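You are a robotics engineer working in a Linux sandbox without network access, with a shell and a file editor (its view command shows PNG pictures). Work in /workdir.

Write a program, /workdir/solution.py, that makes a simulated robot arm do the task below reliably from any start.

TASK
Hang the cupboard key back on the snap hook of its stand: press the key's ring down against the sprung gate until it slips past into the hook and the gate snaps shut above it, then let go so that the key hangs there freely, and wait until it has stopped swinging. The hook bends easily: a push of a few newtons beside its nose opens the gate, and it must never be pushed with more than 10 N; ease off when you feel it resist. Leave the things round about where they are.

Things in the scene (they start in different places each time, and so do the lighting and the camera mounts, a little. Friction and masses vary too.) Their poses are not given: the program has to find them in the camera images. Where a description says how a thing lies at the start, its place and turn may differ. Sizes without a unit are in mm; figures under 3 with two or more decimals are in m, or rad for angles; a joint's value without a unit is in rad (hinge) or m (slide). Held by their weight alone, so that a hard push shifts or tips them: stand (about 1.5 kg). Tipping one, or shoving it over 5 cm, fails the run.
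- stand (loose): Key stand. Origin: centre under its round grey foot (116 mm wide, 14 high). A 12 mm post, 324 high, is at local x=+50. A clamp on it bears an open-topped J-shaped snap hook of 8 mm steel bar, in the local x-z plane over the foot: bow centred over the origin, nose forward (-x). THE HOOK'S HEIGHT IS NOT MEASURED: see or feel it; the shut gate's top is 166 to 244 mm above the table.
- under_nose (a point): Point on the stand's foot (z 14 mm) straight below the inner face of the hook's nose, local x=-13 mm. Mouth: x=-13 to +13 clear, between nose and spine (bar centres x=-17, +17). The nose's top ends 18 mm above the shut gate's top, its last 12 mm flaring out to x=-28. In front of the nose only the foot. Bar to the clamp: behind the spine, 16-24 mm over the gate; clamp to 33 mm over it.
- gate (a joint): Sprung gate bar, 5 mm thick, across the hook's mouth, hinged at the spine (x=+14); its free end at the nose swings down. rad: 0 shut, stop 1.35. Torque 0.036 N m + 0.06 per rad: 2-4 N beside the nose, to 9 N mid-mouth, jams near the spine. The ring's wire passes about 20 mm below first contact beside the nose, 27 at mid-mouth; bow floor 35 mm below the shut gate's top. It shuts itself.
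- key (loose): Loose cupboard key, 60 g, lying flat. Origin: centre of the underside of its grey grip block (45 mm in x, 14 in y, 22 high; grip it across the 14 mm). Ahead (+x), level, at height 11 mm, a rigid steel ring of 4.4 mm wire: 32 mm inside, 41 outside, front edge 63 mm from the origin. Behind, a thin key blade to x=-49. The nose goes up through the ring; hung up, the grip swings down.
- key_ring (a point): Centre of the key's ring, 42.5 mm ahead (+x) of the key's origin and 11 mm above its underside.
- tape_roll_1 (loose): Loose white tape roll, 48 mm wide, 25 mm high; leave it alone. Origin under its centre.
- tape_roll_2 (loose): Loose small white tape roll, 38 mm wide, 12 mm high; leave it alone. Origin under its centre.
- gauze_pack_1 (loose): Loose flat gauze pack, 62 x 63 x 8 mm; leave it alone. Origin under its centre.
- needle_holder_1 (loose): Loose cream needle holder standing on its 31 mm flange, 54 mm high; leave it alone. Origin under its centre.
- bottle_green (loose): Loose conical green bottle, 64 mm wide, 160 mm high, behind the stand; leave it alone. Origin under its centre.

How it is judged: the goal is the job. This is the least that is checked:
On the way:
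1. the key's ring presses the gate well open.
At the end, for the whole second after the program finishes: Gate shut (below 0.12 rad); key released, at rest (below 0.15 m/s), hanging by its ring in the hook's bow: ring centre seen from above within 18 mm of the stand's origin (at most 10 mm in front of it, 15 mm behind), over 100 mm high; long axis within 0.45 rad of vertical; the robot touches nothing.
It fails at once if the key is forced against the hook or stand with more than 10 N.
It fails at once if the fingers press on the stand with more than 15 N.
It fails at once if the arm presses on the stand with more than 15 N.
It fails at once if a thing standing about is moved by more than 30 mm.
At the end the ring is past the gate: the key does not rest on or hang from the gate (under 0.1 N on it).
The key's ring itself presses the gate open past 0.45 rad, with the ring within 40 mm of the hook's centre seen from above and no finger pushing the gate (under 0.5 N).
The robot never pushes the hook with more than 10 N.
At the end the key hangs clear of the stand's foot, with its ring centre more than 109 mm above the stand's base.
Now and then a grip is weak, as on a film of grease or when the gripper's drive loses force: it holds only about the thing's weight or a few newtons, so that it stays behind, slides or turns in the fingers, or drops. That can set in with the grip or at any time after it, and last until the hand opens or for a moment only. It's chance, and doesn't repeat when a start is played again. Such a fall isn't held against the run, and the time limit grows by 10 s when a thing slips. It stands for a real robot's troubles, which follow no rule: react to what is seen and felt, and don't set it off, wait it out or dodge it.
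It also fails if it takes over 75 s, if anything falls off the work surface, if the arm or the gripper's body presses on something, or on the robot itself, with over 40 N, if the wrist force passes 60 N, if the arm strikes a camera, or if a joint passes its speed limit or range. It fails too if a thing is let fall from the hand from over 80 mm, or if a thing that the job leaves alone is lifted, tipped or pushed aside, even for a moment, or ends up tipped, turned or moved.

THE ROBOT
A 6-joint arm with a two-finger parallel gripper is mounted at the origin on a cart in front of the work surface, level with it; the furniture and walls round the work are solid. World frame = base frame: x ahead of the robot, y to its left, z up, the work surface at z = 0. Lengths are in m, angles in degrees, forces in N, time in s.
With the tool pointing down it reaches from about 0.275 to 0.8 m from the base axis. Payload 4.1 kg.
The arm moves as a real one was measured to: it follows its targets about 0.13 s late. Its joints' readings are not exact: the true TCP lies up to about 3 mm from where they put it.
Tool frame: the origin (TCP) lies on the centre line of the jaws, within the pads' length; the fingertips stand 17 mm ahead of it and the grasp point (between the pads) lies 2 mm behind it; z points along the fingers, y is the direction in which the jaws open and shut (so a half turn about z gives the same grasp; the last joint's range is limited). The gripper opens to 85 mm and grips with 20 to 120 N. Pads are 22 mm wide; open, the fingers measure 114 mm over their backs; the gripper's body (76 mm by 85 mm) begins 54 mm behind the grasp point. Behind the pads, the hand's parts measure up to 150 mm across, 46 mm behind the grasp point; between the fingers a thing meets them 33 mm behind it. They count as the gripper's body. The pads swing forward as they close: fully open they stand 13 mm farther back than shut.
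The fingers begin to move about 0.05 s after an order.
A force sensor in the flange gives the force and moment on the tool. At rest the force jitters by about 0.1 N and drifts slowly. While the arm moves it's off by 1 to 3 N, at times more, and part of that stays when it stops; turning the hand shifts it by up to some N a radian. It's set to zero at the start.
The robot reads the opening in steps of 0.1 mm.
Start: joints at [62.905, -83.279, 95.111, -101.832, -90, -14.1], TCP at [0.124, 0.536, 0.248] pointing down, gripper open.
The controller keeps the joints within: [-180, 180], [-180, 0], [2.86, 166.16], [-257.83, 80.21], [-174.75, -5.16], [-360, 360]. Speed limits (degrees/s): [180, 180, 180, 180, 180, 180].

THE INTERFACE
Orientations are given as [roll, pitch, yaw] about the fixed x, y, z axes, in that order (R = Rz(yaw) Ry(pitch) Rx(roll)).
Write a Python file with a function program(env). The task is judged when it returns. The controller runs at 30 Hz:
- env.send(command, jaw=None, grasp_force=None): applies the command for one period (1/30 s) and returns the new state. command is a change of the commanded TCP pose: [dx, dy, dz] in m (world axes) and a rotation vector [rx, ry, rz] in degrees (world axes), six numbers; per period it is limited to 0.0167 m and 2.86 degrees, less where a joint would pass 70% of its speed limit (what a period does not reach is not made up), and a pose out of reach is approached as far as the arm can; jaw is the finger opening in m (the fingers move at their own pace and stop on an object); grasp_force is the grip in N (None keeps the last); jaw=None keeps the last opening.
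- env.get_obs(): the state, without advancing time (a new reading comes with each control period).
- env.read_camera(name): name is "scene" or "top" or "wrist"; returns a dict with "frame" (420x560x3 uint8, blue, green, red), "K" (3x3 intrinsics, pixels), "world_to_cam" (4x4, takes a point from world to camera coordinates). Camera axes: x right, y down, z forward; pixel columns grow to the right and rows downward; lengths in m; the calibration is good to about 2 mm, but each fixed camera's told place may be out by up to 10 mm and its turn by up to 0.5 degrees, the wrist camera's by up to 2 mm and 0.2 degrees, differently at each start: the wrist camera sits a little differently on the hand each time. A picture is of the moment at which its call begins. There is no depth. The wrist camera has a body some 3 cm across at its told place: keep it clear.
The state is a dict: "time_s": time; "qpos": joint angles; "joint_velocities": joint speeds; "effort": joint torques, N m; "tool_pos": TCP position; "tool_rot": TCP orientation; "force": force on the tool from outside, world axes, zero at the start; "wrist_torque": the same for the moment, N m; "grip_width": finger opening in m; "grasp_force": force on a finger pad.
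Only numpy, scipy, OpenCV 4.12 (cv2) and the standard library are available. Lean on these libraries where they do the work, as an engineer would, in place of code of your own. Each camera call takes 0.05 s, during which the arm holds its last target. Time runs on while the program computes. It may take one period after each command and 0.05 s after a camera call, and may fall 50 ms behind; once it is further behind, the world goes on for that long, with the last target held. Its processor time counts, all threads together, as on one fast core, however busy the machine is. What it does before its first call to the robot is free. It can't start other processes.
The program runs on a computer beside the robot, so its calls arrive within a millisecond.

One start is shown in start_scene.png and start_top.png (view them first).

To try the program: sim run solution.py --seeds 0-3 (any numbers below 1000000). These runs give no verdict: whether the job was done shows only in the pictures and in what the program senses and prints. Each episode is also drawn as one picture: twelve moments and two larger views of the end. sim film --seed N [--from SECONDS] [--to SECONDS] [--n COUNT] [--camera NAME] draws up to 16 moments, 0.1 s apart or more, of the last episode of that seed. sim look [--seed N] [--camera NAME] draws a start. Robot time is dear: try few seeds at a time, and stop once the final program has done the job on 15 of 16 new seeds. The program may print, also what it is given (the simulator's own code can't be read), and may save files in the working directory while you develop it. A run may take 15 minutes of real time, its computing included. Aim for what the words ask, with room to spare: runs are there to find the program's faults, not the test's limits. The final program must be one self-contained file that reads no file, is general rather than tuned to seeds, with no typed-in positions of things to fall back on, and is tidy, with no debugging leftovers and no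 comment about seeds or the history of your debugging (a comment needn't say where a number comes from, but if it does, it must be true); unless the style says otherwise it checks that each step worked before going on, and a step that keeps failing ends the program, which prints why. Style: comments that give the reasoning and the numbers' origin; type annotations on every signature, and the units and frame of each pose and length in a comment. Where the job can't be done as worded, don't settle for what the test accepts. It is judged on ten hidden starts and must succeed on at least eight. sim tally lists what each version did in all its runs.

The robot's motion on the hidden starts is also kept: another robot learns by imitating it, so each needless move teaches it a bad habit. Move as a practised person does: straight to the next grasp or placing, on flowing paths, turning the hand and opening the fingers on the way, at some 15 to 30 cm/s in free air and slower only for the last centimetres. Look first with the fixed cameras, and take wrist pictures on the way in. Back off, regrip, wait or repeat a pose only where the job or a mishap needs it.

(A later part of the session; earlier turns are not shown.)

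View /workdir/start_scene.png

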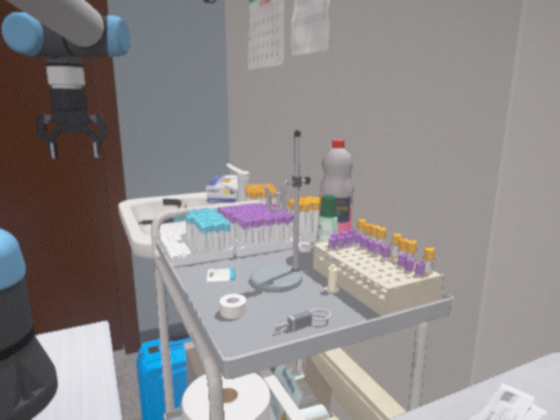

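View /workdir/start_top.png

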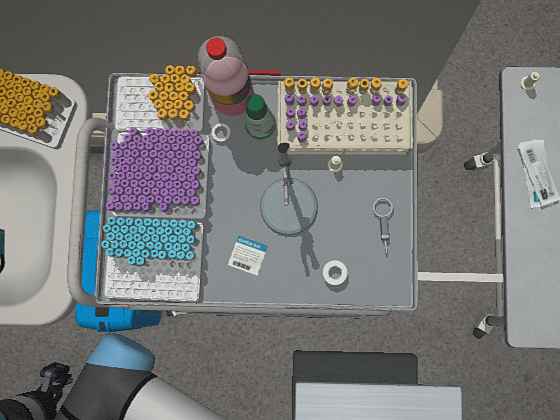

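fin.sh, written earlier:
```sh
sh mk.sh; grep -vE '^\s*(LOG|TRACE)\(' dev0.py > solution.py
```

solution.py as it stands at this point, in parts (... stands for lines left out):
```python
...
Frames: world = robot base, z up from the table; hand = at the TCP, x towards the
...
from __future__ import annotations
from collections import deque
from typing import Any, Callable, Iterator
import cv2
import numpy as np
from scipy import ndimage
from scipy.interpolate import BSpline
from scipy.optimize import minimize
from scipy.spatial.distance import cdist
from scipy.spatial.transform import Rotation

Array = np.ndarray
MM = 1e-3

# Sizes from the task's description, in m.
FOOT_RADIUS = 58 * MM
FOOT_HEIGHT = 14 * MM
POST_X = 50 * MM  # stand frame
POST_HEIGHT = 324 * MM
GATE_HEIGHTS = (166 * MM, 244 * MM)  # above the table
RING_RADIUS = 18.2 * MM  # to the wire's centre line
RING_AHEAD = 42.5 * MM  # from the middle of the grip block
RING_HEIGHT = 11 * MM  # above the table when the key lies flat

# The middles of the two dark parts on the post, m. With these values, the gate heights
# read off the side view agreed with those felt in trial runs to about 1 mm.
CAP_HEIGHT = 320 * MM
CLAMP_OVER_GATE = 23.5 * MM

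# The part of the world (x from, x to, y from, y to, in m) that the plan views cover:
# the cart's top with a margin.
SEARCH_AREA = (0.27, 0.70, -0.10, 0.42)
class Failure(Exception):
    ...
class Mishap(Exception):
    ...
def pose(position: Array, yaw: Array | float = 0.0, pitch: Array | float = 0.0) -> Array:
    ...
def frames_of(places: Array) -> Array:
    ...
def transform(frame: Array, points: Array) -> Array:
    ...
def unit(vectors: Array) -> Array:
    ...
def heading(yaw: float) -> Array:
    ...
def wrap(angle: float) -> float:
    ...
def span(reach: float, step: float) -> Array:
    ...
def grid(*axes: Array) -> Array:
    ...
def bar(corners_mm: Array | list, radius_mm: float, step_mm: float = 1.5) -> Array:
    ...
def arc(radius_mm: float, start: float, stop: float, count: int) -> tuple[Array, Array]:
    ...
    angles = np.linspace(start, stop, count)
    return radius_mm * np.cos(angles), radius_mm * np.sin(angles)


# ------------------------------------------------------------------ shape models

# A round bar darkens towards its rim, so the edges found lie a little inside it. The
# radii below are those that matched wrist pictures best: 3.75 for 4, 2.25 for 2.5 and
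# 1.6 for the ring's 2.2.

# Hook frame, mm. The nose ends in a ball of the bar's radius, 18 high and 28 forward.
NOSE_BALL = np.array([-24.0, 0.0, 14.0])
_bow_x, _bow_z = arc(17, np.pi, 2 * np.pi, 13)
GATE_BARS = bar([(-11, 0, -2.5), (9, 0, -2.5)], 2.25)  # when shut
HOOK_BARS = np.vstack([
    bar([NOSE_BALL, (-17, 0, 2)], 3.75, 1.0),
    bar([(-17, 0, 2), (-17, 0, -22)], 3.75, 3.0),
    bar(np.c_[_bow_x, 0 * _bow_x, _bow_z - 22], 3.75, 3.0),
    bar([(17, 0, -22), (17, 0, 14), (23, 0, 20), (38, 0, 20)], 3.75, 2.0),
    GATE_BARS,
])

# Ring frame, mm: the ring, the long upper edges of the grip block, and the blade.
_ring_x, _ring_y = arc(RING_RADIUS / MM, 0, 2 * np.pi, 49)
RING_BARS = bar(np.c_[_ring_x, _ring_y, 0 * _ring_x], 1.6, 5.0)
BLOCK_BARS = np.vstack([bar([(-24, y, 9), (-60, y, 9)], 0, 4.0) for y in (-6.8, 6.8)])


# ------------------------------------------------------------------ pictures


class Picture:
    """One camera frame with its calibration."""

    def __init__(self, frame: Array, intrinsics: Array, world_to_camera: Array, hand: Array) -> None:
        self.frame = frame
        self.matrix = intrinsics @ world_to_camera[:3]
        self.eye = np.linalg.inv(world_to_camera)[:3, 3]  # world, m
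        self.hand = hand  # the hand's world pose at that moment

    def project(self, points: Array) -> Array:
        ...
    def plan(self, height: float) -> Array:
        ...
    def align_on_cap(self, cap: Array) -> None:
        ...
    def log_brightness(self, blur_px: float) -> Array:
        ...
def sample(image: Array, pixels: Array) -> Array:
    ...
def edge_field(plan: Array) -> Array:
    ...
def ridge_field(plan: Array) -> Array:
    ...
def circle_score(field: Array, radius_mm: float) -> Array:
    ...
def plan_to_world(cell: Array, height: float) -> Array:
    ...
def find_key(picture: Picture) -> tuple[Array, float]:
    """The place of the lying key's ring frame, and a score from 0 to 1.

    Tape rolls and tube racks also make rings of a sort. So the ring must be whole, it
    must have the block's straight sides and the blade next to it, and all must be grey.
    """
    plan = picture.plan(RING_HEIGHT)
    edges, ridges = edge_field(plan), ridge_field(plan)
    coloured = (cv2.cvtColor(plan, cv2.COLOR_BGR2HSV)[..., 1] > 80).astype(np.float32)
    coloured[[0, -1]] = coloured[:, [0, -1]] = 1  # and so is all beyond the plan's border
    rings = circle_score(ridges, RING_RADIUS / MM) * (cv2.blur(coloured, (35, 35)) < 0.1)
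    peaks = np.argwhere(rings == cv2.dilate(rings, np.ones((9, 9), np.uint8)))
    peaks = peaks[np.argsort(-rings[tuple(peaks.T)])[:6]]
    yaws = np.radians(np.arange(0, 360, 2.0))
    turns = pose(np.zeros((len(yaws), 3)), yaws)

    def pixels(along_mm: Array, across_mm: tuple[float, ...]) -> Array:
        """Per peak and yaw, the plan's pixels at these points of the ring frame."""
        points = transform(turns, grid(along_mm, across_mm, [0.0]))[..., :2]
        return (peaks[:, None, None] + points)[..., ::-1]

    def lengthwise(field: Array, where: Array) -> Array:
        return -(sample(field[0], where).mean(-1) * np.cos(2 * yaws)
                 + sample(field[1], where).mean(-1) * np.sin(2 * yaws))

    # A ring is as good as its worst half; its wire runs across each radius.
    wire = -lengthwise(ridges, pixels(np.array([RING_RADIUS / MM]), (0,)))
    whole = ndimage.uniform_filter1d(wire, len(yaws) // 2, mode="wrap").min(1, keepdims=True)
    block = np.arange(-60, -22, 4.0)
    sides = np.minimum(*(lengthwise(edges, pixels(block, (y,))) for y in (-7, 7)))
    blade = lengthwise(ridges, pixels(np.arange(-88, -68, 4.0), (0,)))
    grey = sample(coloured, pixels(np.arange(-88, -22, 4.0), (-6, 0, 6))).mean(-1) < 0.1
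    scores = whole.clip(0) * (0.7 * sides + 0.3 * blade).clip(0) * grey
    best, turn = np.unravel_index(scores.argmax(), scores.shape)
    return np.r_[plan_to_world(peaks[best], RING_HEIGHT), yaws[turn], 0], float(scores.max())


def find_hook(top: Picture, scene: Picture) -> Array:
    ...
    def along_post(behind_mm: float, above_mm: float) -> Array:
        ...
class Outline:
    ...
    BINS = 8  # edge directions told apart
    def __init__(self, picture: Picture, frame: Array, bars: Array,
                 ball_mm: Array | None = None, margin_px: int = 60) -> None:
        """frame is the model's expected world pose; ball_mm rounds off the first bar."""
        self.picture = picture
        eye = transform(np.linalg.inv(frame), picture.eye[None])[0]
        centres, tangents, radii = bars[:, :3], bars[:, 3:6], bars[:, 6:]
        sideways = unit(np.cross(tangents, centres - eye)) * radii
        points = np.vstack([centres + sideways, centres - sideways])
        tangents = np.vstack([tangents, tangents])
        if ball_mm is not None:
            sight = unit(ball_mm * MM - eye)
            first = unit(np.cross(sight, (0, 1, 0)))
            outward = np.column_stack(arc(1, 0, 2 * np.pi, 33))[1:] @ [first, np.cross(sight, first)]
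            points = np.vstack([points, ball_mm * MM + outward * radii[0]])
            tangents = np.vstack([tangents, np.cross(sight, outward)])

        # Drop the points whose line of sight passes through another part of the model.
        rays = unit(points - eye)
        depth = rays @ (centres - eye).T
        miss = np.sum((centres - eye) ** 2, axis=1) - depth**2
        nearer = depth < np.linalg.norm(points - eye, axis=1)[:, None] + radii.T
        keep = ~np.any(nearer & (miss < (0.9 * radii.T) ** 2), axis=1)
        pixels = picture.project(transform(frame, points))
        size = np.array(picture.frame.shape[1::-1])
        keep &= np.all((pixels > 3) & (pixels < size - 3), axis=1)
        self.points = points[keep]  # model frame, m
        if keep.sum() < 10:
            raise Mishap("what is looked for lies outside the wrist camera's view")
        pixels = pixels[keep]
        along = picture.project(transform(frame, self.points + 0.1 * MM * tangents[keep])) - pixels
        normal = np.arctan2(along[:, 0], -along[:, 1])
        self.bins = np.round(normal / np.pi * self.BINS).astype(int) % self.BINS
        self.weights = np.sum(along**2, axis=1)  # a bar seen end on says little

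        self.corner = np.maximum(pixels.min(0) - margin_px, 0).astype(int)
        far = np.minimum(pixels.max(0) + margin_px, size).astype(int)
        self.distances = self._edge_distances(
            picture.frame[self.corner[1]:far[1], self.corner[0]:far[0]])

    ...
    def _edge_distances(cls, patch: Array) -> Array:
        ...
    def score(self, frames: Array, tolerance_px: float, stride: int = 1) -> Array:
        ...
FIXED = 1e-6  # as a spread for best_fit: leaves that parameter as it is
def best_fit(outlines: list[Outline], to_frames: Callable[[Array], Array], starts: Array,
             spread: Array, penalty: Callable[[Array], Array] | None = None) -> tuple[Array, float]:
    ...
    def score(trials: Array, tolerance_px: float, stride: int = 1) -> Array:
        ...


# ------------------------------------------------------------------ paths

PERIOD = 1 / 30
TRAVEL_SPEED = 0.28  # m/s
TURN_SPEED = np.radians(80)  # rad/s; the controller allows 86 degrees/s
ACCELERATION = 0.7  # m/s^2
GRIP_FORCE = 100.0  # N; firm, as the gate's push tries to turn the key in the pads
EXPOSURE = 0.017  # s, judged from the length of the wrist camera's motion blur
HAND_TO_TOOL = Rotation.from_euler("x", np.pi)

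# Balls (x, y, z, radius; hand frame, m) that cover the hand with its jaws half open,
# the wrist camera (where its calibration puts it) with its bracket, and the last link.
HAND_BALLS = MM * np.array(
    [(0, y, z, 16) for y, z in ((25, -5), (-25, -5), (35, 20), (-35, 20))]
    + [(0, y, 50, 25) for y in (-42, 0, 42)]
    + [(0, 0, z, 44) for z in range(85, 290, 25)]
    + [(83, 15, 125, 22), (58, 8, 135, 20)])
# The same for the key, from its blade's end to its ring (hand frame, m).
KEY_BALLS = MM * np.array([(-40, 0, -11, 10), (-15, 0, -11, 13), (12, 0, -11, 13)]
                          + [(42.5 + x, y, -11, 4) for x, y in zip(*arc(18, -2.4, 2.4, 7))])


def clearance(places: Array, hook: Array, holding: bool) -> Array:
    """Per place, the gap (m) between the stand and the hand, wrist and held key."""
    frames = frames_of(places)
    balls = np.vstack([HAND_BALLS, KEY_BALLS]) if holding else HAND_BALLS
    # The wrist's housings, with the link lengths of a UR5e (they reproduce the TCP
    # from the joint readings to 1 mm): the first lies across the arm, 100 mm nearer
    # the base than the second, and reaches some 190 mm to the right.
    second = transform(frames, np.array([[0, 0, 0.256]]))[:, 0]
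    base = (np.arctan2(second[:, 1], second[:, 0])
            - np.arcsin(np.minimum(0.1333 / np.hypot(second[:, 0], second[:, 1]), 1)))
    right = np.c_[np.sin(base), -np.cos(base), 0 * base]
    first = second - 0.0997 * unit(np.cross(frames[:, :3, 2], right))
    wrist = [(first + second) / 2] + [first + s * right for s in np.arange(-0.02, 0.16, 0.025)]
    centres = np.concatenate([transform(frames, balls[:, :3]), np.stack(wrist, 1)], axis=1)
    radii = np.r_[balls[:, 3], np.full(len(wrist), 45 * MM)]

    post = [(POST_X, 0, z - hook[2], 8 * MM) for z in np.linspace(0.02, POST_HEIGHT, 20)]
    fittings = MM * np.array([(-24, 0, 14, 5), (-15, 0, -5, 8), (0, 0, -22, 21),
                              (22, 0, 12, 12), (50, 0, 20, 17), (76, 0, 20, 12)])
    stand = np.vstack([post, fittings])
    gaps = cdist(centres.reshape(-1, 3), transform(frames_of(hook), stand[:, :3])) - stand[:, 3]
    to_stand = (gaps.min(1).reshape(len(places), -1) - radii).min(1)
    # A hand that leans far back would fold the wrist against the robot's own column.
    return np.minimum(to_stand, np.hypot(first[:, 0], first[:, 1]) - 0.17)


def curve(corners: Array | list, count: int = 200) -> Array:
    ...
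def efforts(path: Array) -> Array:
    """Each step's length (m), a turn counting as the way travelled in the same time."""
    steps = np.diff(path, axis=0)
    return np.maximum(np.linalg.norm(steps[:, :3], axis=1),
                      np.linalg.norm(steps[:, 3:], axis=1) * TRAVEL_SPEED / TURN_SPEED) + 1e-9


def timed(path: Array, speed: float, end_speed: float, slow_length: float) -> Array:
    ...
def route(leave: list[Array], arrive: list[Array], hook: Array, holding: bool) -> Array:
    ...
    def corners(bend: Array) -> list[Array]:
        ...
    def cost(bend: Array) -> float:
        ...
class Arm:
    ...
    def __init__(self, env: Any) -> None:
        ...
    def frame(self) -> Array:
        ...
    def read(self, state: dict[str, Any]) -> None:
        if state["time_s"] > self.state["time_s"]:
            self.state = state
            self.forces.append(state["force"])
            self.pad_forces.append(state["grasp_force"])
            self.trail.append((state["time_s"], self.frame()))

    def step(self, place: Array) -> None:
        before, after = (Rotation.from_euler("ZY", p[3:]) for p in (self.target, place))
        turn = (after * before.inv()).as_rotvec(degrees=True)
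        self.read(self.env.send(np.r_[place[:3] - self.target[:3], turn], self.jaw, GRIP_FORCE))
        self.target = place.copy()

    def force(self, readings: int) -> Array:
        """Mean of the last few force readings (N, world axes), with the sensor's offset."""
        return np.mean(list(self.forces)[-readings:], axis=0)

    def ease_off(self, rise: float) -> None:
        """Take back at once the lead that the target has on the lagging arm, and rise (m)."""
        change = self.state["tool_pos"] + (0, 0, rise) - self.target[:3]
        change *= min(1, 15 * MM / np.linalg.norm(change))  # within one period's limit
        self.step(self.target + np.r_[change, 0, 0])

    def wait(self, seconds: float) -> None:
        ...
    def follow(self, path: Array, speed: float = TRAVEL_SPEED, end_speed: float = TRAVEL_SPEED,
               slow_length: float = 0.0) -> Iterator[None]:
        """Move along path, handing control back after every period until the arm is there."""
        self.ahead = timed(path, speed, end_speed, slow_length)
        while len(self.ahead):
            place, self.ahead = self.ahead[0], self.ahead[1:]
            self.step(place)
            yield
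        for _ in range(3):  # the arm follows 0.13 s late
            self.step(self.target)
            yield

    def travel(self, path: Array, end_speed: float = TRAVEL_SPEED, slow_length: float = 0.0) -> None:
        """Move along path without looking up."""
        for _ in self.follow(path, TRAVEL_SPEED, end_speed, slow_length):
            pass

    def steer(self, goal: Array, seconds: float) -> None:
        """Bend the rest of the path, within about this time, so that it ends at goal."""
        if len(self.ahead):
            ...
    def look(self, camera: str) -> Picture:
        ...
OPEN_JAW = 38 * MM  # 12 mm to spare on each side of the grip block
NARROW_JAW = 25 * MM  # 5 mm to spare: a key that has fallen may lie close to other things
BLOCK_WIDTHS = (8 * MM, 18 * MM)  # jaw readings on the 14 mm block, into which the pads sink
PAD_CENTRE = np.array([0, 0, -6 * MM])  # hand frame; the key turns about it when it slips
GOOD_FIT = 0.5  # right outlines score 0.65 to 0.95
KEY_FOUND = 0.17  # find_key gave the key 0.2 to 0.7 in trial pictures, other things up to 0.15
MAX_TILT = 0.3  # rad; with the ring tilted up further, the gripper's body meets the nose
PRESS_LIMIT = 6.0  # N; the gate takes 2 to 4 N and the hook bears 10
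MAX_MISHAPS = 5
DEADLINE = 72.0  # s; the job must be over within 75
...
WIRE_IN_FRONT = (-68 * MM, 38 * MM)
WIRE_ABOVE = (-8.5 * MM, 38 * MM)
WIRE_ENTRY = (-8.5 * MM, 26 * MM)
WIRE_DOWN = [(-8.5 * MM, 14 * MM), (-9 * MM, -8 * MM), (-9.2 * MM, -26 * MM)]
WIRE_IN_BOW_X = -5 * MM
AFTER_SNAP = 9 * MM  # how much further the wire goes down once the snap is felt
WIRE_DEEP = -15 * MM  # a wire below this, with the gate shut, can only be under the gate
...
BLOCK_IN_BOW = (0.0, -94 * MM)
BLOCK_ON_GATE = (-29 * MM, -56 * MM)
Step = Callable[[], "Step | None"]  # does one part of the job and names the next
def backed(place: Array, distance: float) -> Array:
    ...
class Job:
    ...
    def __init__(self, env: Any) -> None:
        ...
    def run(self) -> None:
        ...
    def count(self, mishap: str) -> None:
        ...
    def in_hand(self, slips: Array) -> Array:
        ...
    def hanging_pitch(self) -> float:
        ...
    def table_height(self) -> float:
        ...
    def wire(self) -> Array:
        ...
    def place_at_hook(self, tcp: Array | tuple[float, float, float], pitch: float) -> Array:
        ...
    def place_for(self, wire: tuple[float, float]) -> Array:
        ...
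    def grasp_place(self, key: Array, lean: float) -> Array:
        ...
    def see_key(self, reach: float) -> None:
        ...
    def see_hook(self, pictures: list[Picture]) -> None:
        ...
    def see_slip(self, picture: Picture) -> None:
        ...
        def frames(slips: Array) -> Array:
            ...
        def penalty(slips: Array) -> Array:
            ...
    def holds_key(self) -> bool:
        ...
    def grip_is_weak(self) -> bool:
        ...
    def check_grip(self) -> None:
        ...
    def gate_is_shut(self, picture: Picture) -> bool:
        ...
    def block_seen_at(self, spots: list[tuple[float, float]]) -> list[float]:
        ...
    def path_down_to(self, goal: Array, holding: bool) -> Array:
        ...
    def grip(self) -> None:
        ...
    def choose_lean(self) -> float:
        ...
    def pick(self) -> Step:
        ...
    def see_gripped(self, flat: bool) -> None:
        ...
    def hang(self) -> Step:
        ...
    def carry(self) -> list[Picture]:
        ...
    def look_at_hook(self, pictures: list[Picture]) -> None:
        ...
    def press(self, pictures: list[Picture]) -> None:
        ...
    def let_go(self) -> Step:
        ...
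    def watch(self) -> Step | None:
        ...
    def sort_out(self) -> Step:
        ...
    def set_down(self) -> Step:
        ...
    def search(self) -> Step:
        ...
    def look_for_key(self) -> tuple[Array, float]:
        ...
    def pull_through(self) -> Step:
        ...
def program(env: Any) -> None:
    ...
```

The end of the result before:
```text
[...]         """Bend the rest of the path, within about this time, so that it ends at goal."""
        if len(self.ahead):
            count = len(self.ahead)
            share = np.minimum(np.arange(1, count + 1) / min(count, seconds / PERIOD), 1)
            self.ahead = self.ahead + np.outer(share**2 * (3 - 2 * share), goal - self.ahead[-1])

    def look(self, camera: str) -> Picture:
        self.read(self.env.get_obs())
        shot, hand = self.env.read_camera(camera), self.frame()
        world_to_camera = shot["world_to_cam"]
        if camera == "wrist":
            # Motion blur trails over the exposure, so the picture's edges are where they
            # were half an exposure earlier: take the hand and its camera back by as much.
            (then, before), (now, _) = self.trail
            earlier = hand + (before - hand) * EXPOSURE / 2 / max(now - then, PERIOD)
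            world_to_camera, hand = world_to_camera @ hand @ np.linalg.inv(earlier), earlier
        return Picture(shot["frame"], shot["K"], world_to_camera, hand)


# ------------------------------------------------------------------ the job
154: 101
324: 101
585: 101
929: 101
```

```bash
cd /workdir; python3 - <<'E'
def rep(a,b):
    global s
    assert a in s,a
    s=s.replace(a,b)
s=open('p1_vision.py').read()
rep("felt in trial runs to about 1 mm","felt in trial runs to about 2 mm")
rep("# radii below are those that matched wrist pictures best: 3.75 for 4, 2.25 for 2.5 and\n# 1.6 for the ring's 2.2.","# radii below (mm) are made smaller to match the wrist pictures: 3.75 for 4, 2.25 for\n# 2.5, and 1.6 for the ring's 2.2.")
rep("the ring, the long upper edges of the grip block, and the blade.","the ring, and the long upper edges of the grip block.")
rep("    def __init__(self, frame: Array, intrinsics: Array, world_to_camera: Array, hand: Array) -> None:","    def __init__(self, frame: Array, intrinsics: Array, world_to_camera: Array,\n                 hand: Array) -> None:")
rep("            outward = np.column_stack(arc(1, 0, 2 * np.pi, 33))[1:] @ [first, np.cross(sight, first)]\n","            circle = np.column_stack(arc(1, 0, 2 * np.pi, 33))[1:]\n            outward = circle @ [first, np.cross(sight, first)]\n")
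rep("POST_X = 50 * MM  # stand frame","POST_X = 50 * MM  # hook frame")
rep("= 1  # and so is all beyond the plan's border","= 1  # so that all beyond the border counts too")
rep("    block = np.arange(-60, -22, 4.0)\n","    block = np.arange(-60, -22, 4.0)  # mm along the ring frame's x, as for the blade\n")
open('p1_vision.py','w').write(s)
s=open('p2_motion.py').read()
rep("with its bracket, and the last link","with room for a bracket, and the last link")
rep("# the wrist camera (where its calibration puts it) with room for a bracket, and the last link.","# the last link, and the wrist camera (where its calibration puts it) with room for a bracket.")
rep('''    return np.maximum(np.linalg.norm(steps[:, :3], axis=1),
                      np.linalg.norm(steps[:, 3:], axis=1) * TRAVEL_SPEED / TURN_SPEED) + 1e-9
''','''    # The last joint makes the hand's turn and also undoes the base's.
    last_joint = np.abs(steps[:, 3] - np.diff(base_angle(path)))
    turning = np.maximum(np.linalg.norm(steps[:, 3:], axis=1) / TURN_SPEED, last_joint / JOINT_SPEED)
    return np.maximum(np.linalg.norm(steps[:, :3], axis=1), turning * TRAVEL_SPEED) + 1e-9
''')
rep("ACCELERATION = 0.7","JOINT_SPEED = np.radians(105)  # rad/s; it allows 126 degrees/s\nACCELERATION = 0.7")
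rep('''    base = (np.arctan2(second[:, 1], second[:, 0])
            - np.arcsin(np.minimum(0.1333 / np.hypot(second[:, 0], second[:, 1]), 1)))
''','''    base = base_angle(second)
''')
rep("def clearance(",'''def base_angle(points: Array) -> Array:
    """The first joint's angle with the wrist over these world points (m).

    On a UR5e the wrist stands 133 mm to the left of the arm's plane.
    """
    x, y = points[:, 0], points[:, 1]
    return np.arctan2(y, x) - np.arcsin(np.minimum(0.1333 / np.hypot(x, y), 1))


def clearance(''')
rep('''    def step(self, place: Array) -> None:
''','''    def step(self, place: Array) -> None:
        """Command place, or as much of the way there as one period allows."""
        # The controller would drop anything over 16.7 mm or 2.86 degrees without telling.
        change = place - self.target
        excess = max(np.linalg.norm(change[:3]) / (16 * MM),
                     np.linalg.norm(change[3:]) / np.radians(2.8), 1)
        place = self.target + change / excess
''')
rep("self.target = place.copy()","self.target = place")
rep('''        change = self.state["tool_pos"] + (0, 0, rise) - self.target[:3]
        change *= min(1, 15 * MM / np.linalg.norm(change))  # within one period's limit
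        self.step(self.target + np.r_[change, 0, 0])
''','''        self.step(np.r_[self.state["tool_pos"] + (0, 0, rise), self.target[3:]])
''')
rep("        while len(self.ahead):\n            place,","        place = self.target\n        while len(self.ahead):\n            place,")
rep('''0.13 s late
            self.step(self.target)''','''0.13 s late
            self.step(place)''')
rep("    def travel(self, path: Array, end_speed: float = TRAVEL_SPEED, slow_length: float = 0.0) -> None:\n        \"\"\"Move along path without looking up.\"\"\"","    def travel(self, path: Array, end_speed: float = TRAVEL_SPEED,\n               slow_length: float = 0.0) -> None:\n        \"\"\"Move along path, with nothing to watch on the way.\"\"\"")
open('p2_motion.py','w').write(s)
E
sh fin.sh; grep -nE "LOG|TRACE|seed" solution.py; sim run solution.py --seeds 100-103
```

```text
seed 100: ran (22.0 s, 0.1 s of it while the program computed)
  peaks (forces smoothed over 0.04 s; joint_speed as a share of its limit): {'wrist_N': 8.72, 'joint_speed': 0.34}
  printed:
    The key hangs still in the hook's bow.
seed 101: ran (21.34 s, 0.11 s of it while the program computed)
  peaks (forces smoothed over 0.04 s; joint_speed as a share of its limit): {'wrist_N': 7.42, 'joint_speed': 0.35}
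  printed:
    The key hangs still in the hook's bow.
seed 102: ran (22.73 s, 0.12 s of it while the program computed)
  peaks (forces smoothed over 0.04 s; joint_speed as a share of its limit): {'wrist_N': 8.37, 'joint_speed': 0.55}
  printed:
    The key hangs still in the hook's bow.
seed 103: ran (20.72 s, 0.12 s of it while the program computed)
  peaks (forces smoothed over 0.04 s; joint_speed as a share of its limit): {'wrist_N': 8.53, 'joint_speed': 0.36}
  printed:
    The key hangs still in the hook's bow.
seed 100 drawn, picture: /workdir/pics/film_64_100.png
seed 101 drawn, picture: /workdir/pics/film_64_101.png
seed 102 drawn, picture: /workdir/pics/film_64_102.png
seed 103 drawn, picture: /workdir/pics/film_64_103.png
4 run
```

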